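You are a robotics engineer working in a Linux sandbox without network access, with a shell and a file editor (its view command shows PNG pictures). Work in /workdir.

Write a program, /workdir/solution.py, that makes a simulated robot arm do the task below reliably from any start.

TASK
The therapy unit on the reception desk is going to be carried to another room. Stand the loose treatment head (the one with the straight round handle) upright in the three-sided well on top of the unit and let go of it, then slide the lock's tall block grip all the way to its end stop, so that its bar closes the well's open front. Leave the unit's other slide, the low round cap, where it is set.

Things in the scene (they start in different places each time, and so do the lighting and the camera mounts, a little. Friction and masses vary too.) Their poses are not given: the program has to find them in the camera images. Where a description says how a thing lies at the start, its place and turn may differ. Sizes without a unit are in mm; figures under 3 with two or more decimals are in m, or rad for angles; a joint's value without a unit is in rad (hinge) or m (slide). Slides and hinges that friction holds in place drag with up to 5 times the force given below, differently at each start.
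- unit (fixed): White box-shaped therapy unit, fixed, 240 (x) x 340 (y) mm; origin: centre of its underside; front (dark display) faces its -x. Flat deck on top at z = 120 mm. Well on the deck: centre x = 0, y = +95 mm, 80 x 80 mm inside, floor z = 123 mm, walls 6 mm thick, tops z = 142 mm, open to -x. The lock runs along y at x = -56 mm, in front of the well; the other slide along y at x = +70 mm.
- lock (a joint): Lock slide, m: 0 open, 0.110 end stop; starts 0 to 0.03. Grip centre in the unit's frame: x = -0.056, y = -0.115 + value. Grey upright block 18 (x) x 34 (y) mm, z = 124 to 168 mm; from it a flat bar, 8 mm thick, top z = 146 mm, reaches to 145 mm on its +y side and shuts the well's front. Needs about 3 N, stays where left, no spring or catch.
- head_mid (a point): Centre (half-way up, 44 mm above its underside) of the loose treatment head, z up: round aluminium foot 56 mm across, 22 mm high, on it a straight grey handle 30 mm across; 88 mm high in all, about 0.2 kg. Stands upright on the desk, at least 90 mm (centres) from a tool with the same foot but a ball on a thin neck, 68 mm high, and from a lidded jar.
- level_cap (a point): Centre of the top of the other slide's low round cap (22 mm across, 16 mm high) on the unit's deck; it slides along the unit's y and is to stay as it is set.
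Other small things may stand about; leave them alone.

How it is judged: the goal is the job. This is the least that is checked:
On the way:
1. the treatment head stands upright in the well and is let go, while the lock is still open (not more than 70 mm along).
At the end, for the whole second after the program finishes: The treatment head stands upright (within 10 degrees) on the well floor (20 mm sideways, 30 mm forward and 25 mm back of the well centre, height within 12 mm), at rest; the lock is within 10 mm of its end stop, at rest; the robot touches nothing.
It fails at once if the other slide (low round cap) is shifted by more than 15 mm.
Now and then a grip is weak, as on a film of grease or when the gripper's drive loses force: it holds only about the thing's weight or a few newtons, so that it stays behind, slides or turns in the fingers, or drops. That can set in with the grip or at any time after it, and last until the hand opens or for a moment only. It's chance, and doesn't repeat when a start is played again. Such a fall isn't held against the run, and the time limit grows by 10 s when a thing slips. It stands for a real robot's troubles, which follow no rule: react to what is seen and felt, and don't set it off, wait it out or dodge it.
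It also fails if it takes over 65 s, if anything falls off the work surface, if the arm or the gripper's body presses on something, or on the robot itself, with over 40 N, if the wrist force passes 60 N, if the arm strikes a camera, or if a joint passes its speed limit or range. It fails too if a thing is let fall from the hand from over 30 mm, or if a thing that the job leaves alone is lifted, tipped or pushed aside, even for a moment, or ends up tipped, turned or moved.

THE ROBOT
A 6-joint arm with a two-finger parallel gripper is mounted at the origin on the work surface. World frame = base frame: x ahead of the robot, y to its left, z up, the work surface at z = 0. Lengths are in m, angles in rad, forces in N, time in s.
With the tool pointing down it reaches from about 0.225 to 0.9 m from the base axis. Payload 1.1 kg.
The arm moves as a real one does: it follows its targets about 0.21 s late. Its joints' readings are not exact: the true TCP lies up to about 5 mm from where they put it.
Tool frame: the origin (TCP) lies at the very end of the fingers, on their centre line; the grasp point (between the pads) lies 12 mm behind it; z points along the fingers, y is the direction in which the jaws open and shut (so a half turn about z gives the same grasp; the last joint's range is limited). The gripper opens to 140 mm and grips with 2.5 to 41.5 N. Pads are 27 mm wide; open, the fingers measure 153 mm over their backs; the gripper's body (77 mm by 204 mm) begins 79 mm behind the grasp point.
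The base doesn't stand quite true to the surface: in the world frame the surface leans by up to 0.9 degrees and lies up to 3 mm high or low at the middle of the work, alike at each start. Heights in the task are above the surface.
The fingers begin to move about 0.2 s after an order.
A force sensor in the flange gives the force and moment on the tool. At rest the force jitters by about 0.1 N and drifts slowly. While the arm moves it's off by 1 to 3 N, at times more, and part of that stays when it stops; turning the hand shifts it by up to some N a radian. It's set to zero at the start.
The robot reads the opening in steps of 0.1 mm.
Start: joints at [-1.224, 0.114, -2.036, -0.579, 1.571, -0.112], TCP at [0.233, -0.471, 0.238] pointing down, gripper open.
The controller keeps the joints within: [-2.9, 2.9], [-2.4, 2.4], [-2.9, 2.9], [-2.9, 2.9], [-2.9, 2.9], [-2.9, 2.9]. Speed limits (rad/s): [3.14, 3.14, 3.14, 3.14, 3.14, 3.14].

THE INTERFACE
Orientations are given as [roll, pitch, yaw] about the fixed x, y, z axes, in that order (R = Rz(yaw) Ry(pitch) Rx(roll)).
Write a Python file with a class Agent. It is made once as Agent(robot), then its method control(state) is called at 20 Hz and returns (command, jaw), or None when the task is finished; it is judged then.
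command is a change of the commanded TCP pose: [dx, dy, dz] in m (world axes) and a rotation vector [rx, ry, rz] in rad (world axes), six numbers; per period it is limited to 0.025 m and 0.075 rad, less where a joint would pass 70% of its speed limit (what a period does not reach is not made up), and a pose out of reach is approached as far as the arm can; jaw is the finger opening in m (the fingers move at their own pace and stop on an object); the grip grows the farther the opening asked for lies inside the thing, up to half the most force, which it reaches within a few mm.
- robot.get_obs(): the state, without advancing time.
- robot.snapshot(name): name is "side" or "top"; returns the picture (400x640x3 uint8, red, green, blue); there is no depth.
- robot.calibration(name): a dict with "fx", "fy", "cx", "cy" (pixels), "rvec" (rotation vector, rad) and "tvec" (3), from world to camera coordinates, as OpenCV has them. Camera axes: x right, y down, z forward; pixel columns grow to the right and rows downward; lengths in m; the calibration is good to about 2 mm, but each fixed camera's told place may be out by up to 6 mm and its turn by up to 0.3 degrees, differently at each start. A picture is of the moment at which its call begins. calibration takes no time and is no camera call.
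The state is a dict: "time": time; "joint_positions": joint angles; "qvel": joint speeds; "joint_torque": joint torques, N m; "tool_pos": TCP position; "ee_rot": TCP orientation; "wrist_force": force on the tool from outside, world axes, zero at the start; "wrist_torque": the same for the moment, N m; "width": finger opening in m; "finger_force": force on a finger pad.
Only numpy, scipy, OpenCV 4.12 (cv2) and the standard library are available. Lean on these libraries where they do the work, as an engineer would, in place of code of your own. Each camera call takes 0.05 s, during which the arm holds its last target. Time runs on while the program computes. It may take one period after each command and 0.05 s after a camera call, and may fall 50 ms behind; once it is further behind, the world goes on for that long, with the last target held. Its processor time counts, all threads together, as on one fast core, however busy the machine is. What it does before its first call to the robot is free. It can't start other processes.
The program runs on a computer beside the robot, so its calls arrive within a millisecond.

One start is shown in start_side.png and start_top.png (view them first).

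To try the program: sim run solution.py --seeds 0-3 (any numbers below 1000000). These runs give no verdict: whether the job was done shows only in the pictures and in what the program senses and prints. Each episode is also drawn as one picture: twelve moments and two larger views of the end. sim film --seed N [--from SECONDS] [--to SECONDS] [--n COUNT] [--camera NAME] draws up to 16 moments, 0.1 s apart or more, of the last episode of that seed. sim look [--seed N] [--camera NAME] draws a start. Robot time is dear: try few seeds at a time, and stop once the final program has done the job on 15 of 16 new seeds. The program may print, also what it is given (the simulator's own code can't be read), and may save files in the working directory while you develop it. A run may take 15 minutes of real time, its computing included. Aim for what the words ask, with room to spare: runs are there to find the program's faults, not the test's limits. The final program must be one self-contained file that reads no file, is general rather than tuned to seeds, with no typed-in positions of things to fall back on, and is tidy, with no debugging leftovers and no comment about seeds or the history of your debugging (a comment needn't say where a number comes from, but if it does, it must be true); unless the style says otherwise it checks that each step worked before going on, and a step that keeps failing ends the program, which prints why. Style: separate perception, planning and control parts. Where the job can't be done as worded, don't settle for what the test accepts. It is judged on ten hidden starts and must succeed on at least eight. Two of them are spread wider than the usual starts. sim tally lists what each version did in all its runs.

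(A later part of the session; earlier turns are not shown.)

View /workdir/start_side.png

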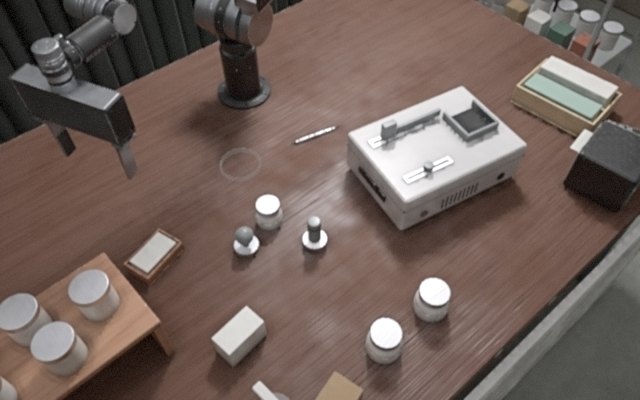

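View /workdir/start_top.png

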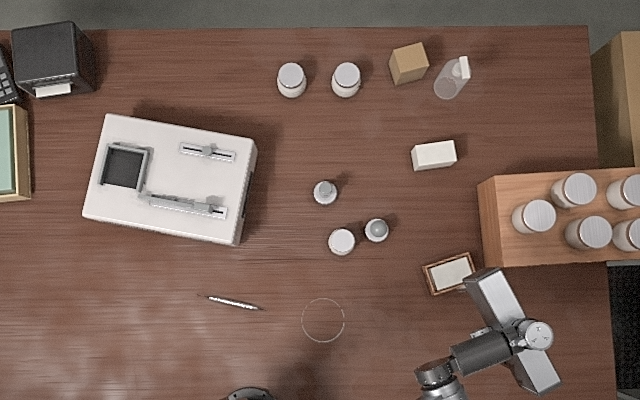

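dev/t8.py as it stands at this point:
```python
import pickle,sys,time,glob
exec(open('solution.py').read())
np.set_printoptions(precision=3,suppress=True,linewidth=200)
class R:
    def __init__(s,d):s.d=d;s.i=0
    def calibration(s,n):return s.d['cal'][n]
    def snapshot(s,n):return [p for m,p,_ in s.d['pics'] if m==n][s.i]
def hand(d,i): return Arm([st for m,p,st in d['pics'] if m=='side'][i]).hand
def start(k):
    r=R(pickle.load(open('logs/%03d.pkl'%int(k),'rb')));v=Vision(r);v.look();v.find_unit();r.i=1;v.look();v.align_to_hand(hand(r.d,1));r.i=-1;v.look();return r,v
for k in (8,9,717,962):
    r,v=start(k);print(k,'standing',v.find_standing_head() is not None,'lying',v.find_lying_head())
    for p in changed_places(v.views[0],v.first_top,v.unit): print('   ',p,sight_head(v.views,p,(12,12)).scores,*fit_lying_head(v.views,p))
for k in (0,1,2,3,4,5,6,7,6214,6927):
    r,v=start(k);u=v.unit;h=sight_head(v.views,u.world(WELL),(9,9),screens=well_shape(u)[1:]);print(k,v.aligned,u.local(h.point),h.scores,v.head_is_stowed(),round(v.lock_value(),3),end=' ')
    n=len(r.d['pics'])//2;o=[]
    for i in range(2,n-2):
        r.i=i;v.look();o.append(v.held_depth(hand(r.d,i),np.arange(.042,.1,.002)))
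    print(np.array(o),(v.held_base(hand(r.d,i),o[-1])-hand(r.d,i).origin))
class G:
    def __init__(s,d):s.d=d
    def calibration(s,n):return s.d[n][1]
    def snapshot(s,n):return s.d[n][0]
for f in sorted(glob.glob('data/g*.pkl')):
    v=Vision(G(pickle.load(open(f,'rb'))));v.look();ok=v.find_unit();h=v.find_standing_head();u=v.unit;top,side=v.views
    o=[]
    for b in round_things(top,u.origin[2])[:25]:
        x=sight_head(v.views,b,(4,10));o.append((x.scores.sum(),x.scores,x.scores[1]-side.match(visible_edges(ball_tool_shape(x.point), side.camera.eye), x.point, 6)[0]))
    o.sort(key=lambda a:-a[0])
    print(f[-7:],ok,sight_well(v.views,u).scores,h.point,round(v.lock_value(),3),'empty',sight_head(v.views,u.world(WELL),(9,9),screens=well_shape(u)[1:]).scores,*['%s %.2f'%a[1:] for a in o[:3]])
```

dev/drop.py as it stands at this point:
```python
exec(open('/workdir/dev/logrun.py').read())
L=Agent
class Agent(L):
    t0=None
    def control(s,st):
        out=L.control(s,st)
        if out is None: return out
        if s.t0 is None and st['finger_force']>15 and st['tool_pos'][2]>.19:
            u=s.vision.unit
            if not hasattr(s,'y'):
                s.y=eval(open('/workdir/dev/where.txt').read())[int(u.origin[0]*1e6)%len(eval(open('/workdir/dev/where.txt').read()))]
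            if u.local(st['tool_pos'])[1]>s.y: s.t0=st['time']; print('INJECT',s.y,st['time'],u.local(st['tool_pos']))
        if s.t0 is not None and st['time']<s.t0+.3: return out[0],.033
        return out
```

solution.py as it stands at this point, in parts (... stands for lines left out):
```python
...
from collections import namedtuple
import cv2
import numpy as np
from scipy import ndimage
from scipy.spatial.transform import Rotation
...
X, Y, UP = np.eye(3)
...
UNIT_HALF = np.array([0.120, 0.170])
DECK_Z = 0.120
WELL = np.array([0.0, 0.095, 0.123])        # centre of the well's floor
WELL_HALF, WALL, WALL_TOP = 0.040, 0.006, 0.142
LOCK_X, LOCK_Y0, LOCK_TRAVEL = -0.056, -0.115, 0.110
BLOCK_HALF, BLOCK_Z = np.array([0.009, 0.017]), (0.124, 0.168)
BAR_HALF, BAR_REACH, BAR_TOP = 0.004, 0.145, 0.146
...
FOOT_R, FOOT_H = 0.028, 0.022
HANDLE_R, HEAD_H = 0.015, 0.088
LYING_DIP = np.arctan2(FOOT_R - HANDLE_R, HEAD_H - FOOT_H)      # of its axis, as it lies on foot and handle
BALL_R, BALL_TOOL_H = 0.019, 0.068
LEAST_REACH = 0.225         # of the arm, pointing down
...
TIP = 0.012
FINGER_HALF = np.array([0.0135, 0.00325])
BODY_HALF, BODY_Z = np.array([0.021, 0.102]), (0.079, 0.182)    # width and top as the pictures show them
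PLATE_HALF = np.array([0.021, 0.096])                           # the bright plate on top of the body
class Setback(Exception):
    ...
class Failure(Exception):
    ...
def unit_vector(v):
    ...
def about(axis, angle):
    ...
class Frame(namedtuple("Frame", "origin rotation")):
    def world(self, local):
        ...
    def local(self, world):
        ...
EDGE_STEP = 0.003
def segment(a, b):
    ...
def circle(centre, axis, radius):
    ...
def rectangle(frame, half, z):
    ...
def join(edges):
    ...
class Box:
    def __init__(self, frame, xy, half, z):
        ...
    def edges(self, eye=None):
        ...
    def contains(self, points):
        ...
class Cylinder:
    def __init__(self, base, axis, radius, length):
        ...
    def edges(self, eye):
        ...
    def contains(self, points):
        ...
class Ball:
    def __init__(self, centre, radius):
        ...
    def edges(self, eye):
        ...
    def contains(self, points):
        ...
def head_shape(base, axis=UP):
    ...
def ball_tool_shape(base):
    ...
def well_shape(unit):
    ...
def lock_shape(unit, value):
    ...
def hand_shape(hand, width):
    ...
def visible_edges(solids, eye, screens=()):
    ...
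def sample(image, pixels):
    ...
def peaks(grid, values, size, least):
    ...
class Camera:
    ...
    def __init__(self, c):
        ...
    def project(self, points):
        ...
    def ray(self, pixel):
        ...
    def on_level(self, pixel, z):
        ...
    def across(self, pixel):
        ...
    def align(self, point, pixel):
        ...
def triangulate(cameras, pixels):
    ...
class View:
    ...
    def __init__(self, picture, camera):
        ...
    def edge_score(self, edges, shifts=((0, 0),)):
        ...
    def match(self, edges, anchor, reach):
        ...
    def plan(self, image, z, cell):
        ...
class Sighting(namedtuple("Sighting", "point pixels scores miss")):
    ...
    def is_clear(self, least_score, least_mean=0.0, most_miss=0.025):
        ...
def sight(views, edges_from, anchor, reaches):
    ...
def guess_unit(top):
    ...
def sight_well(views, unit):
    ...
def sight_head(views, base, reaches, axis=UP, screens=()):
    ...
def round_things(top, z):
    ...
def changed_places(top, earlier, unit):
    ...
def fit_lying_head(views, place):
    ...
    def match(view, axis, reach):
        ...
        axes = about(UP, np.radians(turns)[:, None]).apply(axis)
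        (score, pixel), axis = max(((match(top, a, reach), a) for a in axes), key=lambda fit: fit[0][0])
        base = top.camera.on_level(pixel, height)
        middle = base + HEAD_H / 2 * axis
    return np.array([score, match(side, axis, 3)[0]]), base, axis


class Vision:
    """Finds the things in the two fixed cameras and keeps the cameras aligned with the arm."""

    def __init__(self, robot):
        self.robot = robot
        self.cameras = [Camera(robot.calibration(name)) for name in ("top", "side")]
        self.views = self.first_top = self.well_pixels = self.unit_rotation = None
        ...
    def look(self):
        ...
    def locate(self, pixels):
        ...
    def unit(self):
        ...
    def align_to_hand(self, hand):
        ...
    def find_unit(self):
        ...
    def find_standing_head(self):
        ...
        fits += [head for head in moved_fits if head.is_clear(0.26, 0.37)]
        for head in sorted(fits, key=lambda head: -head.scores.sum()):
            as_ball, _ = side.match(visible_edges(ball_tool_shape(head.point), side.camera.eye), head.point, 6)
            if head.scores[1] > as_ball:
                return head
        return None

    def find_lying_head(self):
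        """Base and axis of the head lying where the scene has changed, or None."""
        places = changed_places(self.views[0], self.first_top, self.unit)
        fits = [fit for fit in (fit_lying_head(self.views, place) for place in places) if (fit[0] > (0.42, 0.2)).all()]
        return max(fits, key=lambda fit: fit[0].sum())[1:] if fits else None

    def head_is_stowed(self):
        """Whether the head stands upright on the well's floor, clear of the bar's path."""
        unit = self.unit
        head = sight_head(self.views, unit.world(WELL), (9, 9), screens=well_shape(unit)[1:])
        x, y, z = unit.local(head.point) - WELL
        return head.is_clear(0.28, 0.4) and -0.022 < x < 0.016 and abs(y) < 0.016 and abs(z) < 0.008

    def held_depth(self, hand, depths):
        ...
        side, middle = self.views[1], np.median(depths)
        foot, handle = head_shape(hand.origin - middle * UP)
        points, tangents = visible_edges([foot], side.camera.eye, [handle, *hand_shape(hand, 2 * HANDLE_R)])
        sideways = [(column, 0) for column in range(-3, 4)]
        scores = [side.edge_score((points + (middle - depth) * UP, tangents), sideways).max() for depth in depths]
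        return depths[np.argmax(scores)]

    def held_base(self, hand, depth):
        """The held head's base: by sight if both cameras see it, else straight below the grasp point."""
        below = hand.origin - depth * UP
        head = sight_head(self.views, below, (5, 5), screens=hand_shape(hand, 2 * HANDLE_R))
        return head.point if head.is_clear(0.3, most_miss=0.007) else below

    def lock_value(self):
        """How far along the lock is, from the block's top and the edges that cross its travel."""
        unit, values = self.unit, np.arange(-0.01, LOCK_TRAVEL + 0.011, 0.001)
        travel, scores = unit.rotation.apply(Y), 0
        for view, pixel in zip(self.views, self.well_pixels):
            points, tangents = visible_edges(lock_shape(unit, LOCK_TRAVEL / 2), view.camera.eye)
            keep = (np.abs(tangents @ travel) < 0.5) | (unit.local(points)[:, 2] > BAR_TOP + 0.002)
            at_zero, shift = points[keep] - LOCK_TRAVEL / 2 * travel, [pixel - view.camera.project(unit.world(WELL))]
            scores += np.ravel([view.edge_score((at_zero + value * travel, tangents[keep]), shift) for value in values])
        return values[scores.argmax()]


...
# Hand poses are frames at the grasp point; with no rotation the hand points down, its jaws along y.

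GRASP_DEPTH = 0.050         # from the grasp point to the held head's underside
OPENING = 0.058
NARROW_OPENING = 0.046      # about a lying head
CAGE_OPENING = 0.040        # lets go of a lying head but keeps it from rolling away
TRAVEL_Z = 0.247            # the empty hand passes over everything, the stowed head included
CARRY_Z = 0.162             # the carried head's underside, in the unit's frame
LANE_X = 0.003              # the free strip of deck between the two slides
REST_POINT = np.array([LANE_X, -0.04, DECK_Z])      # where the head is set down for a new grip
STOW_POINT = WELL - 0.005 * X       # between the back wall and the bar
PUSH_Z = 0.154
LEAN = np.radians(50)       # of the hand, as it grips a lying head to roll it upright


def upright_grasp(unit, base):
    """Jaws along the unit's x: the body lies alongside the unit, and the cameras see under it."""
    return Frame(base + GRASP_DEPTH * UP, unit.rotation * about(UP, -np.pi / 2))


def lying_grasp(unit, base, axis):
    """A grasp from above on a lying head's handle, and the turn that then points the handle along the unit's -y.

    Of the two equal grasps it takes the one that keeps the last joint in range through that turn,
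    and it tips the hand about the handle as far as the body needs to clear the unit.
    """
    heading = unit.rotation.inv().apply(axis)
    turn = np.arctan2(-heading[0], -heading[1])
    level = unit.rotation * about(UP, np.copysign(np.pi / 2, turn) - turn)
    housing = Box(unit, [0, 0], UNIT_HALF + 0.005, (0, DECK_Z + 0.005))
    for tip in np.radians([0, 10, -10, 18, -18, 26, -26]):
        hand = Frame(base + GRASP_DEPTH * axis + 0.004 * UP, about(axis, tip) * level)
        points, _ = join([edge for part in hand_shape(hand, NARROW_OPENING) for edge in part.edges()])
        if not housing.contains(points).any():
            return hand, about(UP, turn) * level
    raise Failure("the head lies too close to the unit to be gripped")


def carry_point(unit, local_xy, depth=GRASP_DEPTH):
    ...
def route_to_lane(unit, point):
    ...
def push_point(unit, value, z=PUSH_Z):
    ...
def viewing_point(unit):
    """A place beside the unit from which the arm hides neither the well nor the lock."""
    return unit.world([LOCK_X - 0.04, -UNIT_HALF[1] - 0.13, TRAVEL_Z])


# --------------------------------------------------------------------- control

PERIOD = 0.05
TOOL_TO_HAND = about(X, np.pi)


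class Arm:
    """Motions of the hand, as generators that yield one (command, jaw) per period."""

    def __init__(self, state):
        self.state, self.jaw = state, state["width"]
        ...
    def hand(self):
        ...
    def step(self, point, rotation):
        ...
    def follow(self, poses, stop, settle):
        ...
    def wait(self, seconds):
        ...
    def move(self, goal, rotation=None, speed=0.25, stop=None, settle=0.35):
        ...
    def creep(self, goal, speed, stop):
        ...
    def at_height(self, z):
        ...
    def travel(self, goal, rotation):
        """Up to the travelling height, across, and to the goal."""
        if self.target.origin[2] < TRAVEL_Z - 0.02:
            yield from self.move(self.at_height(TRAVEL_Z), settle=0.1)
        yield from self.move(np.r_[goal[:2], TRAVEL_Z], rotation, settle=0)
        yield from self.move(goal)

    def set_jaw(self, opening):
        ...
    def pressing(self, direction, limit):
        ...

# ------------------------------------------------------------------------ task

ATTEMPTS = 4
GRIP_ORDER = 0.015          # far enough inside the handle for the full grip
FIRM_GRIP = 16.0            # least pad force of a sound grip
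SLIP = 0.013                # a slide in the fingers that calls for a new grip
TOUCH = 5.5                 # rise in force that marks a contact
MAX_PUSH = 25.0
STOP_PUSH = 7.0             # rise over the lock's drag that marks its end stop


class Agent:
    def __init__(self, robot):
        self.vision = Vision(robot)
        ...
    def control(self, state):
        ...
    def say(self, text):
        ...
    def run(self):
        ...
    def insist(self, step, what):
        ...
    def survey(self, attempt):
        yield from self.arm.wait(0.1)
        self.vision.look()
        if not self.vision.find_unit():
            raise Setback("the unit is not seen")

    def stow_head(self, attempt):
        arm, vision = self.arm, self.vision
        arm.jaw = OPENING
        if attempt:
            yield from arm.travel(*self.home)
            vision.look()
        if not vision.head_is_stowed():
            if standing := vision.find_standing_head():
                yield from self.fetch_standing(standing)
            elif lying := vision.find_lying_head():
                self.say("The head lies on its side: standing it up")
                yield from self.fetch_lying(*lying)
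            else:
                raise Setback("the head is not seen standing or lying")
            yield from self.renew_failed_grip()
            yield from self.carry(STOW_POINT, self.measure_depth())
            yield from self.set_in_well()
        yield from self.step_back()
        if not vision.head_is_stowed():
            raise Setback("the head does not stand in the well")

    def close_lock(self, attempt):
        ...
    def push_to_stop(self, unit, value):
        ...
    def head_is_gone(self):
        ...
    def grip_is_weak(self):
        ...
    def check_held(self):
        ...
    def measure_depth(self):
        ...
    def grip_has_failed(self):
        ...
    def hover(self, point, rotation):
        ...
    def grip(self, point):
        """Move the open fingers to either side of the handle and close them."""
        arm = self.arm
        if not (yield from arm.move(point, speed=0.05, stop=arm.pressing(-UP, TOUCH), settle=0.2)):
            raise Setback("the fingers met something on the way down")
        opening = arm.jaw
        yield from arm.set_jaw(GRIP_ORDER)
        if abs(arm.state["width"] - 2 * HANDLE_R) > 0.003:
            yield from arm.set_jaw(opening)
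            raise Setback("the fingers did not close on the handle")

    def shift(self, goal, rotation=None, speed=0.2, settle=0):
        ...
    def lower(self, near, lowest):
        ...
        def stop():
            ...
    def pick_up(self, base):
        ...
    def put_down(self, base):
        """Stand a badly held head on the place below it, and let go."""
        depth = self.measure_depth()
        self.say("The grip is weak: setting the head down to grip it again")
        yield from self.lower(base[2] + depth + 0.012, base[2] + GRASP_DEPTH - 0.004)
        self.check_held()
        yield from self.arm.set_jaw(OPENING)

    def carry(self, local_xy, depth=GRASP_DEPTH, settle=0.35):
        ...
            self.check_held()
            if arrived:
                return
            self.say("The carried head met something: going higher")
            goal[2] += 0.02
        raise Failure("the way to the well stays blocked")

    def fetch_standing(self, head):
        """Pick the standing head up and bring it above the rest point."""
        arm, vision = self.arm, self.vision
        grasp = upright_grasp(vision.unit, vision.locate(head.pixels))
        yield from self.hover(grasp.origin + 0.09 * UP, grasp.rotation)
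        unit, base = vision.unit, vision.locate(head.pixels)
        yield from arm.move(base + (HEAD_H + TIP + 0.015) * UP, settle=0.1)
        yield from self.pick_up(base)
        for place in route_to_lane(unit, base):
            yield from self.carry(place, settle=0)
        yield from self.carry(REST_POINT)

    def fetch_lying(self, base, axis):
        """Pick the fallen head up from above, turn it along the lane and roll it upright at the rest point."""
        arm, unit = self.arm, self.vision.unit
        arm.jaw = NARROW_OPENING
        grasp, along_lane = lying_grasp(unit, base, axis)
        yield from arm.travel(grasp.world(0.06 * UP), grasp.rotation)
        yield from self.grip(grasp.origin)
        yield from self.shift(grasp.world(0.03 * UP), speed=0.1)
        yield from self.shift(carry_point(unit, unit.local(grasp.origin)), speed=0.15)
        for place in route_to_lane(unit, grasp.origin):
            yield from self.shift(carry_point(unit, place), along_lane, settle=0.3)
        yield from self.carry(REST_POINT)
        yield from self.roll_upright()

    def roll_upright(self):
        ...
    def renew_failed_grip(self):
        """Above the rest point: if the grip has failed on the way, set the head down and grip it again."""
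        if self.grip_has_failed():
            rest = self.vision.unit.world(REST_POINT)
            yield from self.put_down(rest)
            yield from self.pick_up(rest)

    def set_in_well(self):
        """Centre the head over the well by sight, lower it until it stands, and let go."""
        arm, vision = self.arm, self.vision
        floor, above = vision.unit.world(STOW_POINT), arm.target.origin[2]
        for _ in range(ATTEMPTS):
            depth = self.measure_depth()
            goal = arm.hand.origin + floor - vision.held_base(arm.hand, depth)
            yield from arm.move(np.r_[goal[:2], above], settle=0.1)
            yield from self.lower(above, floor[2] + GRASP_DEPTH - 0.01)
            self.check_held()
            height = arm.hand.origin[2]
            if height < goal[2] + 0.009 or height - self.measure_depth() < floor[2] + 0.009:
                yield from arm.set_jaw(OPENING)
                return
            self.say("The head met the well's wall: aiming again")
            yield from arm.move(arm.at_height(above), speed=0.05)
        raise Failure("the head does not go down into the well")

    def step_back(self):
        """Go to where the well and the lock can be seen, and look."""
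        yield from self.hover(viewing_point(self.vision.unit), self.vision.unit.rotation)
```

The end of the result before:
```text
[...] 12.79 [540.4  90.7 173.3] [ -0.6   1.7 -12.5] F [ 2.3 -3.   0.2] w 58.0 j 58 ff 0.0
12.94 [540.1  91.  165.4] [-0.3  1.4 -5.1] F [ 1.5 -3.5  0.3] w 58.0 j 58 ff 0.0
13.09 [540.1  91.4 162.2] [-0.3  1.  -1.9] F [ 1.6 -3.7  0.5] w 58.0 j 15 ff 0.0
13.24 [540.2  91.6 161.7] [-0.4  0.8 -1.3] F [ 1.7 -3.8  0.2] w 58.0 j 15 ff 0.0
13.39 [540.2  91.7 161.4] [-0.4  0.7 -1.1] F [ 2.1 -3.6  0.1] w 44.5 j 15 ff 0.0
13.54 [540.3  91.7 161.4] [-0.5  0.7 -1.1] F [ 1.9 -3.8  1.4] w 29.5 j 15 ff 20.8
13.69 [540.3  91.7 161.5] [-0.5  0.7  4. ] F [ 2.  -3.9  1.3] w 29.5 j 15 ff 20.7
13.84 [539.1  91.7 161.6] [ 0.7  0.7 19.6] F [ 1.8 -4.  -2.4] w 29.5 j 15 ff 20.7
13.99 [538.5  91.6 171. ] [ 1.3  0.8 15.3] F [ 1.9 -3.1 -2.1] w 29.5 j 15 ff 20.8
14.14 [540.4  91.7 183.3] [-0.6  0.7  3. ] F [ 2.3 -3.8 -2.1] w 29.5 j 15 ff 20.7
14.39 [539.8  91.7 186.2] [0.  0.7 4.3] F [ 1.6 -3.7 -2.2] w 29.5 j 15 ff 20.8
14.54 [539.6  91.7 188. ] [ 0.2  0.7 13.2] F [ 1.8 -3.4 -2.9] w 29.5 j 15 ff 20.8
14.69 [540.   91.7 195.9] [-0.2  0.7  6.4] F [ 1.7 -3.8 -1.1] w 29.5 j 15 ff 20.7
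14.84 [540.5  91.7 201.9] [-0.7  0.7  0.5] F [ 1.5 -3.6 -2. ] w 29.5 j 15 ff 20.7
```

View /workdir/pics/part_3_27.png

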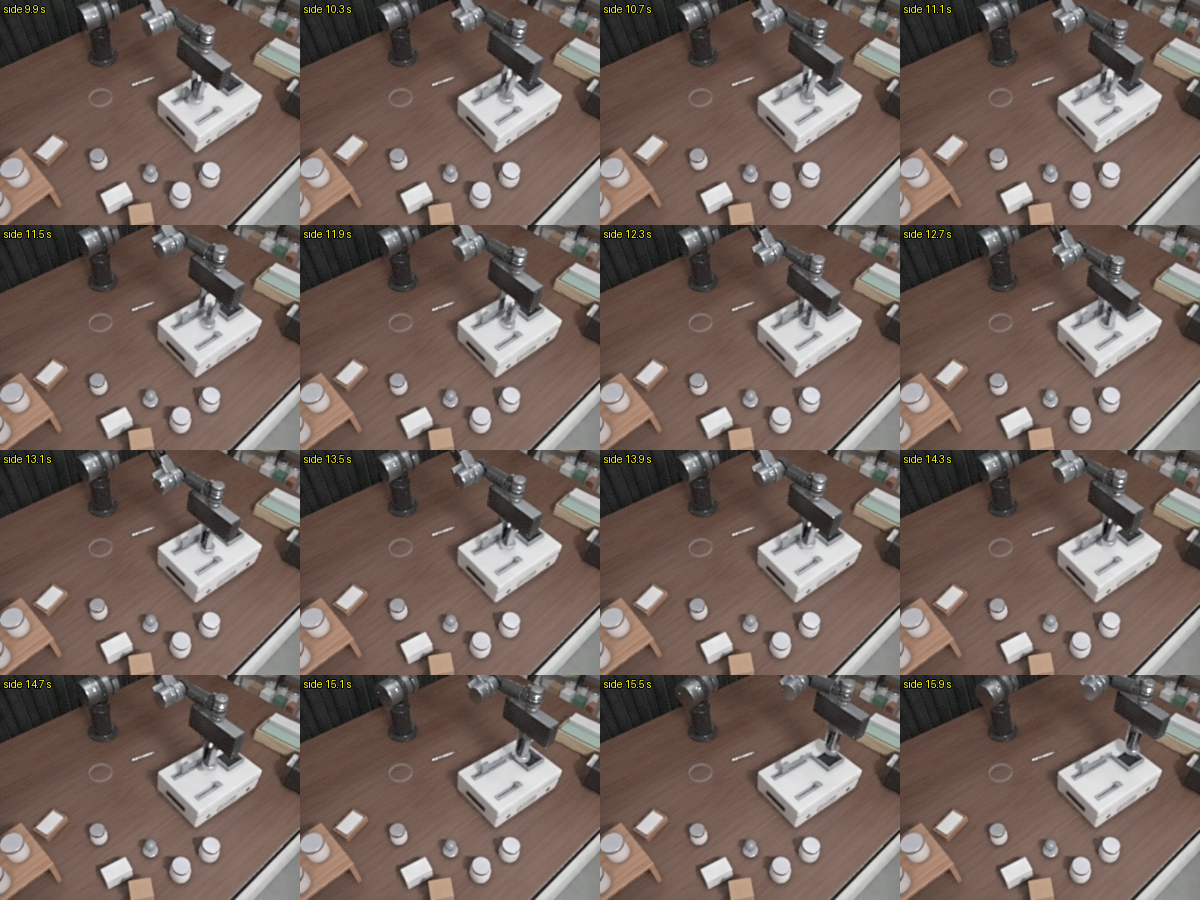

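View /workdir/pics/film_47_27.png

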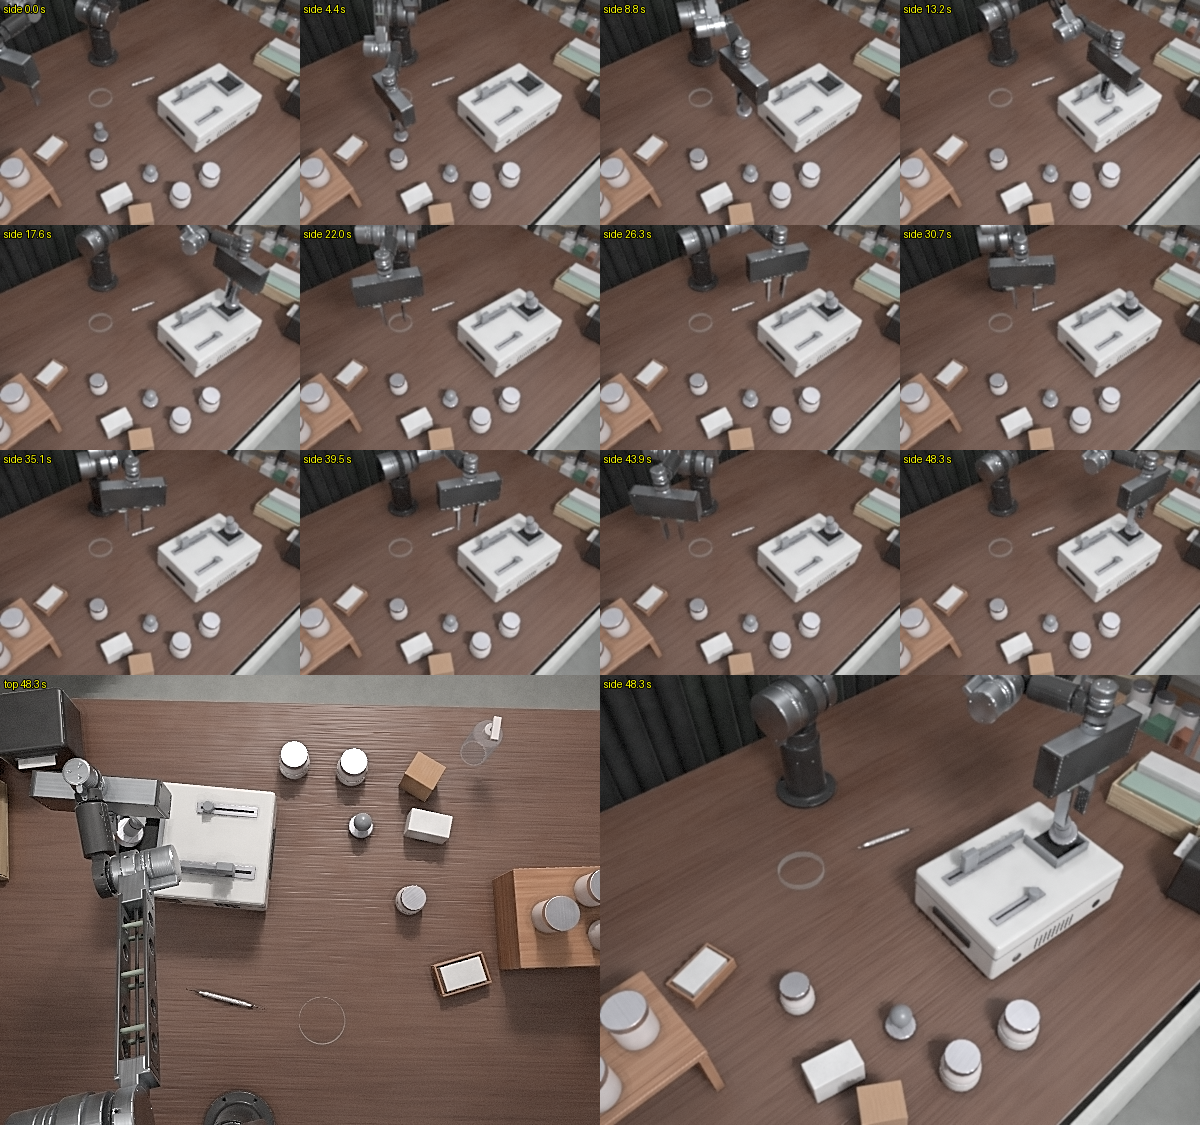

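```bash
cd /workdir; python3 - <<'E'
s=open('solution.py').read()
def rep(a,b):
    global s
    assert s.count(a)==1,a
    s=s.replace(a,b)
def span(a,b,t):
    global s
    i=s.index(a);j=s.index(b,i);s=s[:i]+t+s[j:]
rep('''class Vision:''','''def fit_leaning_head(views, place):
    """Scores, base and axis of a head that leans on something about a place, refined from coarse to fine."""
    base, axis = place, UP
    for step, reach in ((0.3, 12), (0.1, 4), (0.035, 3)):
        tilts = step * np.array([[i, j, 0] for i in range(-2, 3) for j in range(-2, 3) if abs(i * j) < 4])
        middle, axes = base + HEAD_H / 2 * axis, Rotation.from_rotvec(tilts).apply(axis)
        head, axis = max(((sight_head(views, middle - HEAD_H / 2 * a, (reach, reach), a), a) for a in axes),
                         key=lambda fit: fit[0].scores.sum())
        base = head.point
    return head.scores * (head.miss < 0.007), base, axis


class Vision:''')
span('    def find_lying_head','    def head_is_stowed','''    def find_fallen_head(self):
        """Base and axis of the head lying or leaning where the scene has changed, or None."""
        unit, fits = self.unit, []
        for place in changed_places(self.views[0], self.first_top, unit):
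            fits.append(fit_lying_head(self.views, place))
            if unit.local(place)[2] > DECK_Z / 2:
                fits.append(fit_leaning_head(self.views, place))
        fits = [fit for fit in fits if (fit[0] > (0.42, 0.2)).all()]
        return max(fits, key=lambda fit: fit[0].sum())[1:] if fits else None

''')
span('    def held_base','    def lock_value','''    def held_base(self, hand, depth):
        """The base of the head that hangs about `depth` below the grasp point, if both cameras see it."""
        head = sight_head(self.views, hand.origin - depth * UP, (11, 11), screens=hand_shape(hand, 2 * HANDLE_R))
        return head.point if head.is_clear(0.3, most_miss=0.007) else None

''')
span('def upright_grasp','def lying_grasp','''def axial_grasp(unit, base, axis=UP):
    """A grasp down the handle, jaws along the unit's x: the body lies alongside the unit and hides little."""
    tilt, _ = Rotation.align_vectors([axis], [UP])
    return Frame(base + GRASP_DEPTH * axis, tilt * unit.rotation * about(UP, -np.pi / 2))


''')
rep("grasp = upright_grasp(","grasp = axial_grasp(")
rep('''            elif lying := vision.find_lying_head():
                self.say("The head lies on its side: standing it up")
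                yield from self.fetch_lying(*lying)
            else:
                raise Setback("the head is not seen standing or lying")
''','''            elif fallen := vision.find_fallen_head():
                base, axis = fallen
                self.say(f"The head is {np.degrees(np.arccos(axis[2])):.0f} degrees from upright: standing it up")
                yield from (self.fetch_leaning if axis[2] > 0 else self.fetch_lying)(base, axis)
            else:
                raise Setback("the head is not seen")
''')
rep('''        for place in route_to_lane(unit, base):
            yield from self.carry(place, settle=0)
        yield from self.carry(REST_POINT)

''','''        yield from self.carry_to_rest_point()

    def fetch_leaning(self, base, axis):
        """Draw the leaning head out along its axis, turn it upright and bring it above the rest point."""
        unit = self.vision.unit
        grasp = axial_grasp(unit, base, axis)
        yield from self.arm.travel(grasp.world(0.07 * UP), grasp.rotation)
        yield from self.grip(grasp.origin)
        yield from self.shift(grasp.origin + 0.025 * UP, speed=0.1)
        yield from self.shift(carry_point(unit, unit.local(grasp.origin)), axial_grasp(unit, base).rotation, settle=0.3)
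        yield from self.carry_to_rest_point()

''')
rep('''    def fetch_standing''','''    def carry_to_rest_point(self):
        for place in route_to_lane(self.vision.unit, self.arm.target.origin):
            yield from self.carry(place, settle=0)
        yield from self.carry(REST_POINT)

    def fetch_standing''')
rep("grasp.world(0.06 * UP)","grasp.world(0.09 * UP)")
rep('''        yield from self.move(goal)

''','''        if not (yield from self.move(goal, speed=0.15, stop=self.pressing(-UP, TOUCH + 2))):
            raise Setback("the hand met something on the way down")

''')
rep('''TOUCH = 5.5                 # rise in force that marks a contact
''','')
rep('''PERIOD = 0.05
''','''PERIOD = 0.05
TOUCH = 5.5                 # rise in force that marks a contact
''')
rep('''abs(arm.state["width"] - 2 * HANDLE_R) > 0.003''','''abs(arm.state["width"] - 2 * HANDLE_R) > 0.0013''')
rep("did not close on the handle","did not close squarely on the handle")
span('    def set_in_well','    def step_back','''    def set_in_well(self):
        """Centre the head over the well by sight, lower it until it stands, and let go."""
        arm, vision = self.arm, self.vision
        floor, above = vision.unit.world(STOW_POINT), arm.target.origin[2]
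        for _ in range(2):
            base = vision.held_base(arm.hand, self.measure_depth())
            goal = floor + (GRASP_DEPTH * UP if base is None else arm.hand.origin - base)
            yield from arm.move(np.r_[goal[:2], above], settle=0.1)
            yield from self.lower(above, floor[2] + GRASP_DEPTH - 0.012)
            self.check_held()
            if arm.hand.origin[2] < goal[2] + 0.01:
                yield from arm.set_jaw(OPENING)
                return
            self.say("The head touched above the well's floor: lifting it again")
            yield from self.shift(arm.at_height(above), speed=0.05, settle=0.35)
        yield from self.carry(REST_POINT, self.measure_depth())
        yield from self.put_down(vision.unit.world(REST_POINT))
        raise Setback("the head does not go down into the well")

''')
rep('''self.say("The grip is weak: setting the head down to grip it again")''','''self.say("The head is not held soundly: setting it down for a new grip")''')
open('solution.py','w').write(s)
E
cat > dev/t9.py <<'E'
exec(open('dev/t8.py').read().split('for k in (8,9')[0])
for k in (8,9,717,962,2840):
    r,v=start(k);t=time.time();print(k,'stowed',v.head_is_stowed(),'standing',v.find_standing_head() is not None,'fallen',v.find_fallen_head(),time.time()-t)
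    p=changed_places(v.views[0],v.first_top,v.unit)[-1];print('    ',sight_head(v.views,p,(12,12)).scores,fit_lying_head(v.views,p),fit_leaning_head(v.views,p))
for k in (0,1,2,3,4,5,6,7,6214,6927,3966,8402,8400,768,6846,2840):
    r,v=start(k);n=len(r.d['pics'])//2;i=n-3 if k!=2840 else n-5
    r.i=i;v.look();H=hand(r.d,i);d=v.held_depth(H,np.arange(.042,.1,.002));h=sight_head(v.views,H.origin-d*UP,(11,11),screens=hand_shape(H,.03));print(k,v.unit.local(H.origin),round(d,3),h.point-H.origin,h.scores,round(h.miss,4))
E
python3 dev/t9.py
```

```text
8 stowed False standing False fallen (array([ 0.338, -0.277,  0.033]), array([-0.981,  0.034, -0.193])) 0.7803447246551514
     [0.279 0.198] (array([0.355, 0.369], dtype=float32), array([ 0.337, -0.516,  0.033]), array([-0.383,  0.903, -0.193])) (array([0., 0.], dtype=float32), array([ 0.254, -0.534, -0.054]), array([0.584, 0.142, 0.799]))
9 stowed False standing False fallen (array([ 0.443, -0.211,  0.035]), array([-0.445,  0.874, -0.193])) 0.810784101486206
     [0.303 0.225] (array([0.393, 0.371], dtype=float32), array([ 0.336, -0.517,  0.035]), array([-0.368,  0.91 , -0.193])) (array([0., 0.], dtype=float32), array([ 0.303, -0.477, -0.063]), array([ 0.159, -0.233,  0.959]))
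717 stowed False standing False fallen (array([0.559, 0.192, 0.153]), array([ 0.137, -0.972, -0.193])) 1.3857645988464355
     [0.226 0.247] (array([0.497, 0.253], dtype=float32), array([0.559, 0.192, 0.153]), array([ 0.137, -0.972, -0.193])) (array([0.379, 0.231], dtype=float32), array([0.572, 0.129, 0.115]), array([-0.202,  0.499,  0.843]))
962 stowed False standing True fallen None 1.1897664070129395
     [0.315 0.515] (array([0.329, 0.153], dtype=float32), array([0.647, 0.047, 0.162]), array([-0.979, -0.068, -0.193])) (array([0.346, 0.51 ], dtype=float32), array([0.592, 0.058, 0.122]), array([ 0.1 , -0.1 ,  0.99]))
2840 stowed False standing False fallen (array([0.593, 0.232, 0.134]), array([-0.043, -0.415,  0.909])) 1.3712248802185059
     [0.334 0.285] (array([0.428, 0.216], dtype=float32), array([0.635, 0.216, 0.15 ]), array([-0.981,  0.017, -0.193])) (array([0.574, 0.445], dtype=float32), array([0.593, 0.232, 0.134]), array([-0.043, -0.415,  0.909]))
0 [-0.004  0.094  0.213] 0.048 [-0.     0.002 -0.049] [0.636 0.591] 0.0005
1 [-0.006  0.092  0.214] 0.052 [-0.001  0.005 -0.055] [0.547 0.389] 0.0018
2 [-0.004  0.093  0.215] 0.052 [-0.001  0.006 -0.056] [0.553 0.466] 0.0014
3 [-0.004  0.093  0.213] 0.044 [-0.001  0.    -0.046] [0.588 0.37 ] 0.0026
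4 [-0.005  0.093  0.205] 0.046 [-0.001  0.005 -0.049] [0.567 0.479] 0.0009
5 [-0.003  0.091  0.215] 0.048 [-0.     0.002 -0.05 ] [0.605 0.588] 0.0018
6 [-0.006  0.092  0.216] 0.052 [-0.003  0.008 -0.06 ] [0.531 0.396] 0.0035
7 [-0.005  0.092  0.215] 0.044 [-0.004  0.002 -0.049] [0.585 0.408] 0.0015
6214 [-0.004  0.093  0.211] 0.048 [-0.     0.001 -0.048] [0.57  0.406] 0.0011
6927 [-0.005  0.094  0.212] 0.048 [-0.004 -0.006 -0.049] [0.5   0.445] 0.0035
3966 [-0.004  0.092  0.214] 0.05 [-0.002  0.006 -0.056] [0.595 0.504] 0.0033
8402 [-0.005  0.093  0.213] 0.046 [-0.002  0.    -0.049] [0.527 0.395] 0.0056
8400 [-0.005  0.092  0.213] 0.048 [ 0.     0.002 -0.049] [0.511 0.407] 0.0004
768 [-0.005  0.093  0.213] 0.046 [-0.007 -0.    -0.05 ] [0.539 0.351] 0.0005
6846 [-0.005  0.093  0.213] 0.048 [-0.002  0.009 -0.056] [0.631 0.496] 0.0024
2840 [-0.005  0.093  0.213] 0.098 [-0.009  0.027 -0.126] [0.328 0.236] 0.0161
```

```bash
cd /workdir; python3 - <<'E'
s=open('solution.py').read()
def rep(a,b):
    global s
    assert s.count(a)==1,a
    s=s.replace(a,b)
def span(a,b,t):
    global s
    i=s.index(a);j=s.index(b,i);s=s[:i]+t+s[j:]
span('    def held_base','    def lock_value','''    def held_base(self, hand, depths):
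        """The base of the head that hangs near one of the depths below the grasp point, if both cameras see it."""
        screens = hand_shape(hand, 2 * HANDLE_R)
        fits = [sight_head(self.views, hand.origin - depth * UP, (11, 11), screens=screens) for depth in depths]
        fits = [head for head in fits if head.is_clear(0.3, most_miss=0.008)]
        return max(fits, key=lambda head: head.scores.sum()).point if fits else None

''')
rep('''            base = vision.held_base(arm.hand, self.measure_depth())
''','''            vision.look()
            base = vision.held_base(arm.hand, GRASP_DEPTH + np.array([0, 0.015, 0.03]))
''')
rep("CARRY_Z = 0.162","CARRY_Z = 0.166")
open('solution.py','w').write(s)
E
cat > dev/t9.py <<'E'
exec(open('dev/t8.py').read().split('for k in (8,9')[0])
for k in (0,1,2,3,4,5,6,7,6214,6927,3966,8402,8400,768,6846,2840):
    r,v=start(k);n=len(r.d['pics'])//2;i=n-3 if k!=2840 else n-5
    r.i=i;v.look();H=hand(r.d,i);b=v.held_base(H,.05+np.array([0,.015,.03]));print(k,None if b is None else b-H.origin)
E
python3 dev/t9.py; echo "[-.16,-.1,-.03,0.0]" > dev/where.txt; sed -i 's/s.t0+.3:/s.t0+.55:/' dev/drop.py; sim run dev/drop.py --seeds 30-35
```

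```text
0 [-0.     0.002 -0.049]
1 [-0.001  0.006 -0.055]
2 [-0.001  0.006 -0.056]
3 [-0.     0.001 -0.048]
4 [-0.001  0.005 -0.049]
5 [-0.     0.002 -0.049]
6 [-0.003  0.009 -0.06 ]
7 [-0.004  0.002 -0.049]
6214 [-0.001  0.001 -0.048]
6927 [-0.004 -0.006 -0.048]
3966 [-0.002  0.006 -0.056]
8402 [-0.003  0.001 -0.05 ]
8400 [ 0.     0.002 -0.049]
768 [-0.007 -0.001 -0.05 ]
6846 [-0.002  0.009 -0.056]
2840 None
seed 30: ran (53.11 s, 2.31 s of it while the program computed)
  peaks (forces smoothed over 0.04 s; joint_speed as a share of its limit): {'wrist_N': 18.37, 'joint_speed': 0.61}
  printed:
    INJECT -0.03 11.0333 [ 0.0024 -0.0233  0.2048]
     12.3 s  Setback: the head slipped out of the fingers
     16.3 s  The head is 101 degrees from upright: standing it up
     51.7 s  Done: the head stands in the well and the lock is at its end stop
    log 931
seed 31: ran (42.91 s, 1.16 s of it while the program computed)
  peaks (forces smoothed over 0.04 s; joint_speed as a share of its limit): {'wrist_N': 14.54, 'joint_speed': 0.56}
  printed:
    INJECT -0.16 9.9833 [ 0.004  -0.1595  0.2046]
     10.7 s  The head is not held soundly: setting it down for a new grip
     10.9 s  Setback: the head slipped out of the fingers
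     41.5 s  Done: the head stands in the well and the lock is at its end stop
    log 5174
seed 32: ran (42.97 s, 1.17 s of it while the program computed)
  peaks (forces smoothed over 0.04 s; joint_speed as a share of its limit): {'wrist_N': 19.43, 'joint_speed': 0.57}
  printed:
    INJECT -0.1 9.8417 [ 0.004  -0.0985  0.2049]
     10.3 s  The head is not held soundly: setting it down for a new grip
     10.8 s  Setback: the head slipped out of the fingers
     41.6 s  Done: the head stands in the well and the lock is at its end stop
    log 4990
seed 33: ran (34.91 s, 0.96 s of it while the program computed)
  peaks (forces smoothed over 0.04 s; joint_speed as a share of its limit): {'wrist_N': 17.86, 'joint_speed': 0.56}
  printed:
    INJECT -0.1 10.3083 [ 0.0039 -0.0983  0.205 ]
     10.8 s  The head is not held soundly: setting it down for a new grip
     33.5 s  Done: the head stands in the well and the lock is at its end stop
    log 8054
seed 34: ran (52.87 s, 2.07 s of it while the program computed)
  peaks (forces smoothed over 0.04 s; joint_speed as a share of its limit): {'wrist_N': 13.15, 'joint_speed': 0.61}
  printed:
    INJECT -0.03 11.2917 [ 0.0024 -0.0233  0.2048]
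     12.5 s  Setback: the head slipped out of the fingers
     16.8 s  The head is 101 degrees from upright: standing it up
     51.5 s  Done: the head stands in the well and the lock is at its end stop
    log 926
seed 35: ran (33.96 s, 0.96 s of it while the program computed)
  peaks (forces smoothed over 0.04 s; joint_speed as a share of its limit): {'wrist_N': 17.53, 'joint_speed': 0.56}
  printed:
    INJECT -0.1 9.9583 [ 0.0037 -0.0978  0.2049]
     10.5 s  The head is not held soundly: setting it down for a new grip
     32.6 s  Done: the head stands in the well and the lock is at its end stop
    log 6583
seed 30 drawn, picture: /workdir/pics/film_53_30.png
seed 31 drawn, picture: /workdir/pics/film_53_31.png
seed 32 drawn, picture: /workdir/pics/film_53_32.png
seed 33 drawn, picture: /workdir/pics/film_53_33.png
seed 34 drawn, picture: /workdir/pics/film_53_34.png
seed 35 drawn, picture: /workdir/pics/film_53_35.png
6 run
```

```bash
cd /workdir; python3 - <<'E'
s=open('solution.py').read()
a='''            raise Setback("the hand met something on the way down")
'''
s=s.replace(a,a+'''        if self.is_off_target():        # the controller drops what a period cannot reach
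            yield from self.wait(0.4)
            self.target = self.hand
            yield from self.move(goal, rotation, speed=0.05)
            if self.is_off_target():
                raise Setback("the arm does not reach its goal")

    def is_off_target(self):
        (point, rotation), (aim, aim_rotation) = self.hand, self.target
        return np.linalg.norm(point - aim) > 0.005 or (rotation * aim_rotation.inv()).magnitude() > 0.04
''')
open('solution.py','w').write(s)
E
cat > dev/wall.py <<'E'
exec(open('/workdir/dev/logrun.py').read())
L=Agent
class Agent(L):
    n=0
    def set_in_well(s):
        s.n+=1
        if s.n>1: return (yield from L.set_in_well(s))
        a,v=s.arm,s.vision
        print('INJECT release on wall')
        yield from a.move(a.target.origin+v.unit.rotation.apply([0.004,0.024,0]))
        yield from s.lower(1,.17); yield from a.set_jaw(OPENING)
E
cat > dev/aim.py <<'E'
exec(open('/workdir/dev/logrun.py').read())
hb=Vision.held_base
def bad(s,h,d):
    s.n=getattr(s,'n',0)+1; b=hb(s,h,d)
    return b+[0,.022,0] if s.n<3 else b
Vision.held_base=bad
E
sim run dev/wall.py --seeds 36-37; sim run dev/aim.py --seeds 38; sim tally
```

```text
seed 36: ran (50.13 s, 2.12 s of it while the program computed)
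  peaks (forces smoothed over 0.04 s; joint_speed as a share of its limit): {'wrist_N': 12.74, 'joint_speed': 0.58}
  printed:
    INJECT release on wall
     18.5 s  Setback: the head does not stand in the well
     20.6 s  The head is 27 degrees from upright: standing it up
     48.7 s  Done: the head stands in the well and the lock is at its end stop
    log 1015
seed 37: ran (50.68 s, 2.08 s of it while the program computed)
  peaks (forces smoothed over 0.04 s; joint_speed as a share of its limit): {'wrist_N': 14.68, 'joint_speed': 0.57}
  printed:
    INJECT release on wall
     18.2 s  Setback: the head does not stand in the well
     20.5 s  The head is 32 degrees from upright: standing it up
     49.3 s  Done: the head stands in the well and the lock is at its end stop
    log 3746
seed 36 drawn, picture: /workdir/pics/film_55_36.png
seed 37 drawn, picture: /workdir/pics/film_55_37.png
2 run
seed 38: ran (52.95 s, 1.15 s of it while the program computed)
  peaks (forces smoothed over 0.04 s; joint_speed as a share of its limit): {'wrist_N': 15.98, 'joint_speed': 0.56}
  printed:
     13.9 s  The head touched above the well's floor: lifting it again
     16.7 s  The head touched above the well's floor: lifting it again
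     18.8 s  The head is not held soundly: setting it down for a new grip
     20.6 s  Setback: the head does not go down into the well
     51.5 s  Done: the head stands in the well and the lock is at its end stop
    log 6110
seed 38 drawn, picture: /workdir/pics/film_56_38.png
1 run
version 1, dev/grab.py: 24 runs, on seeds 0-23; peak wrist force 0 N, highest fall 0 mm, largest shift of a thing to be left alone 0 mm
version 2, dev/probe.py: 1 runs, on seeds 0; peak wrist force 1 N, highest fall 0 mm, largest shift of a thing to be left alone 0 mm
version 3, dev/logrun.py: 8 runs, on seeds 0-7; peak wrist force 28 N, highest fall 0 mm, largest shift of a thing to be left alone 0 mm
version 4, dev/drop.py: 14 runs, on seeds 8-11,24-29; peak wrist force 44 N, highest fall 142 mm, largest shift of a thing to be left alone 2 mm
version 5, dev/drop.py: 6 runs, on seeds 30-35; peak wrist force 19 N, highest fall 36 mm, largest shift of a thing to be left alone 0 mm
version 6, dev/wall.py: 2 runs, on seeds 36-37; peak wrist force 15 N, highest fall 0 mm, largest shift of a thing to be left alone 0 mm
version 7, dev/aim.py: 1 runs, on seeds 38; peak wrist force 16 N, highest fall 0 mm, largest shift of a thing to be left alone 0 mm
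The program as it stands hasn't run.
```

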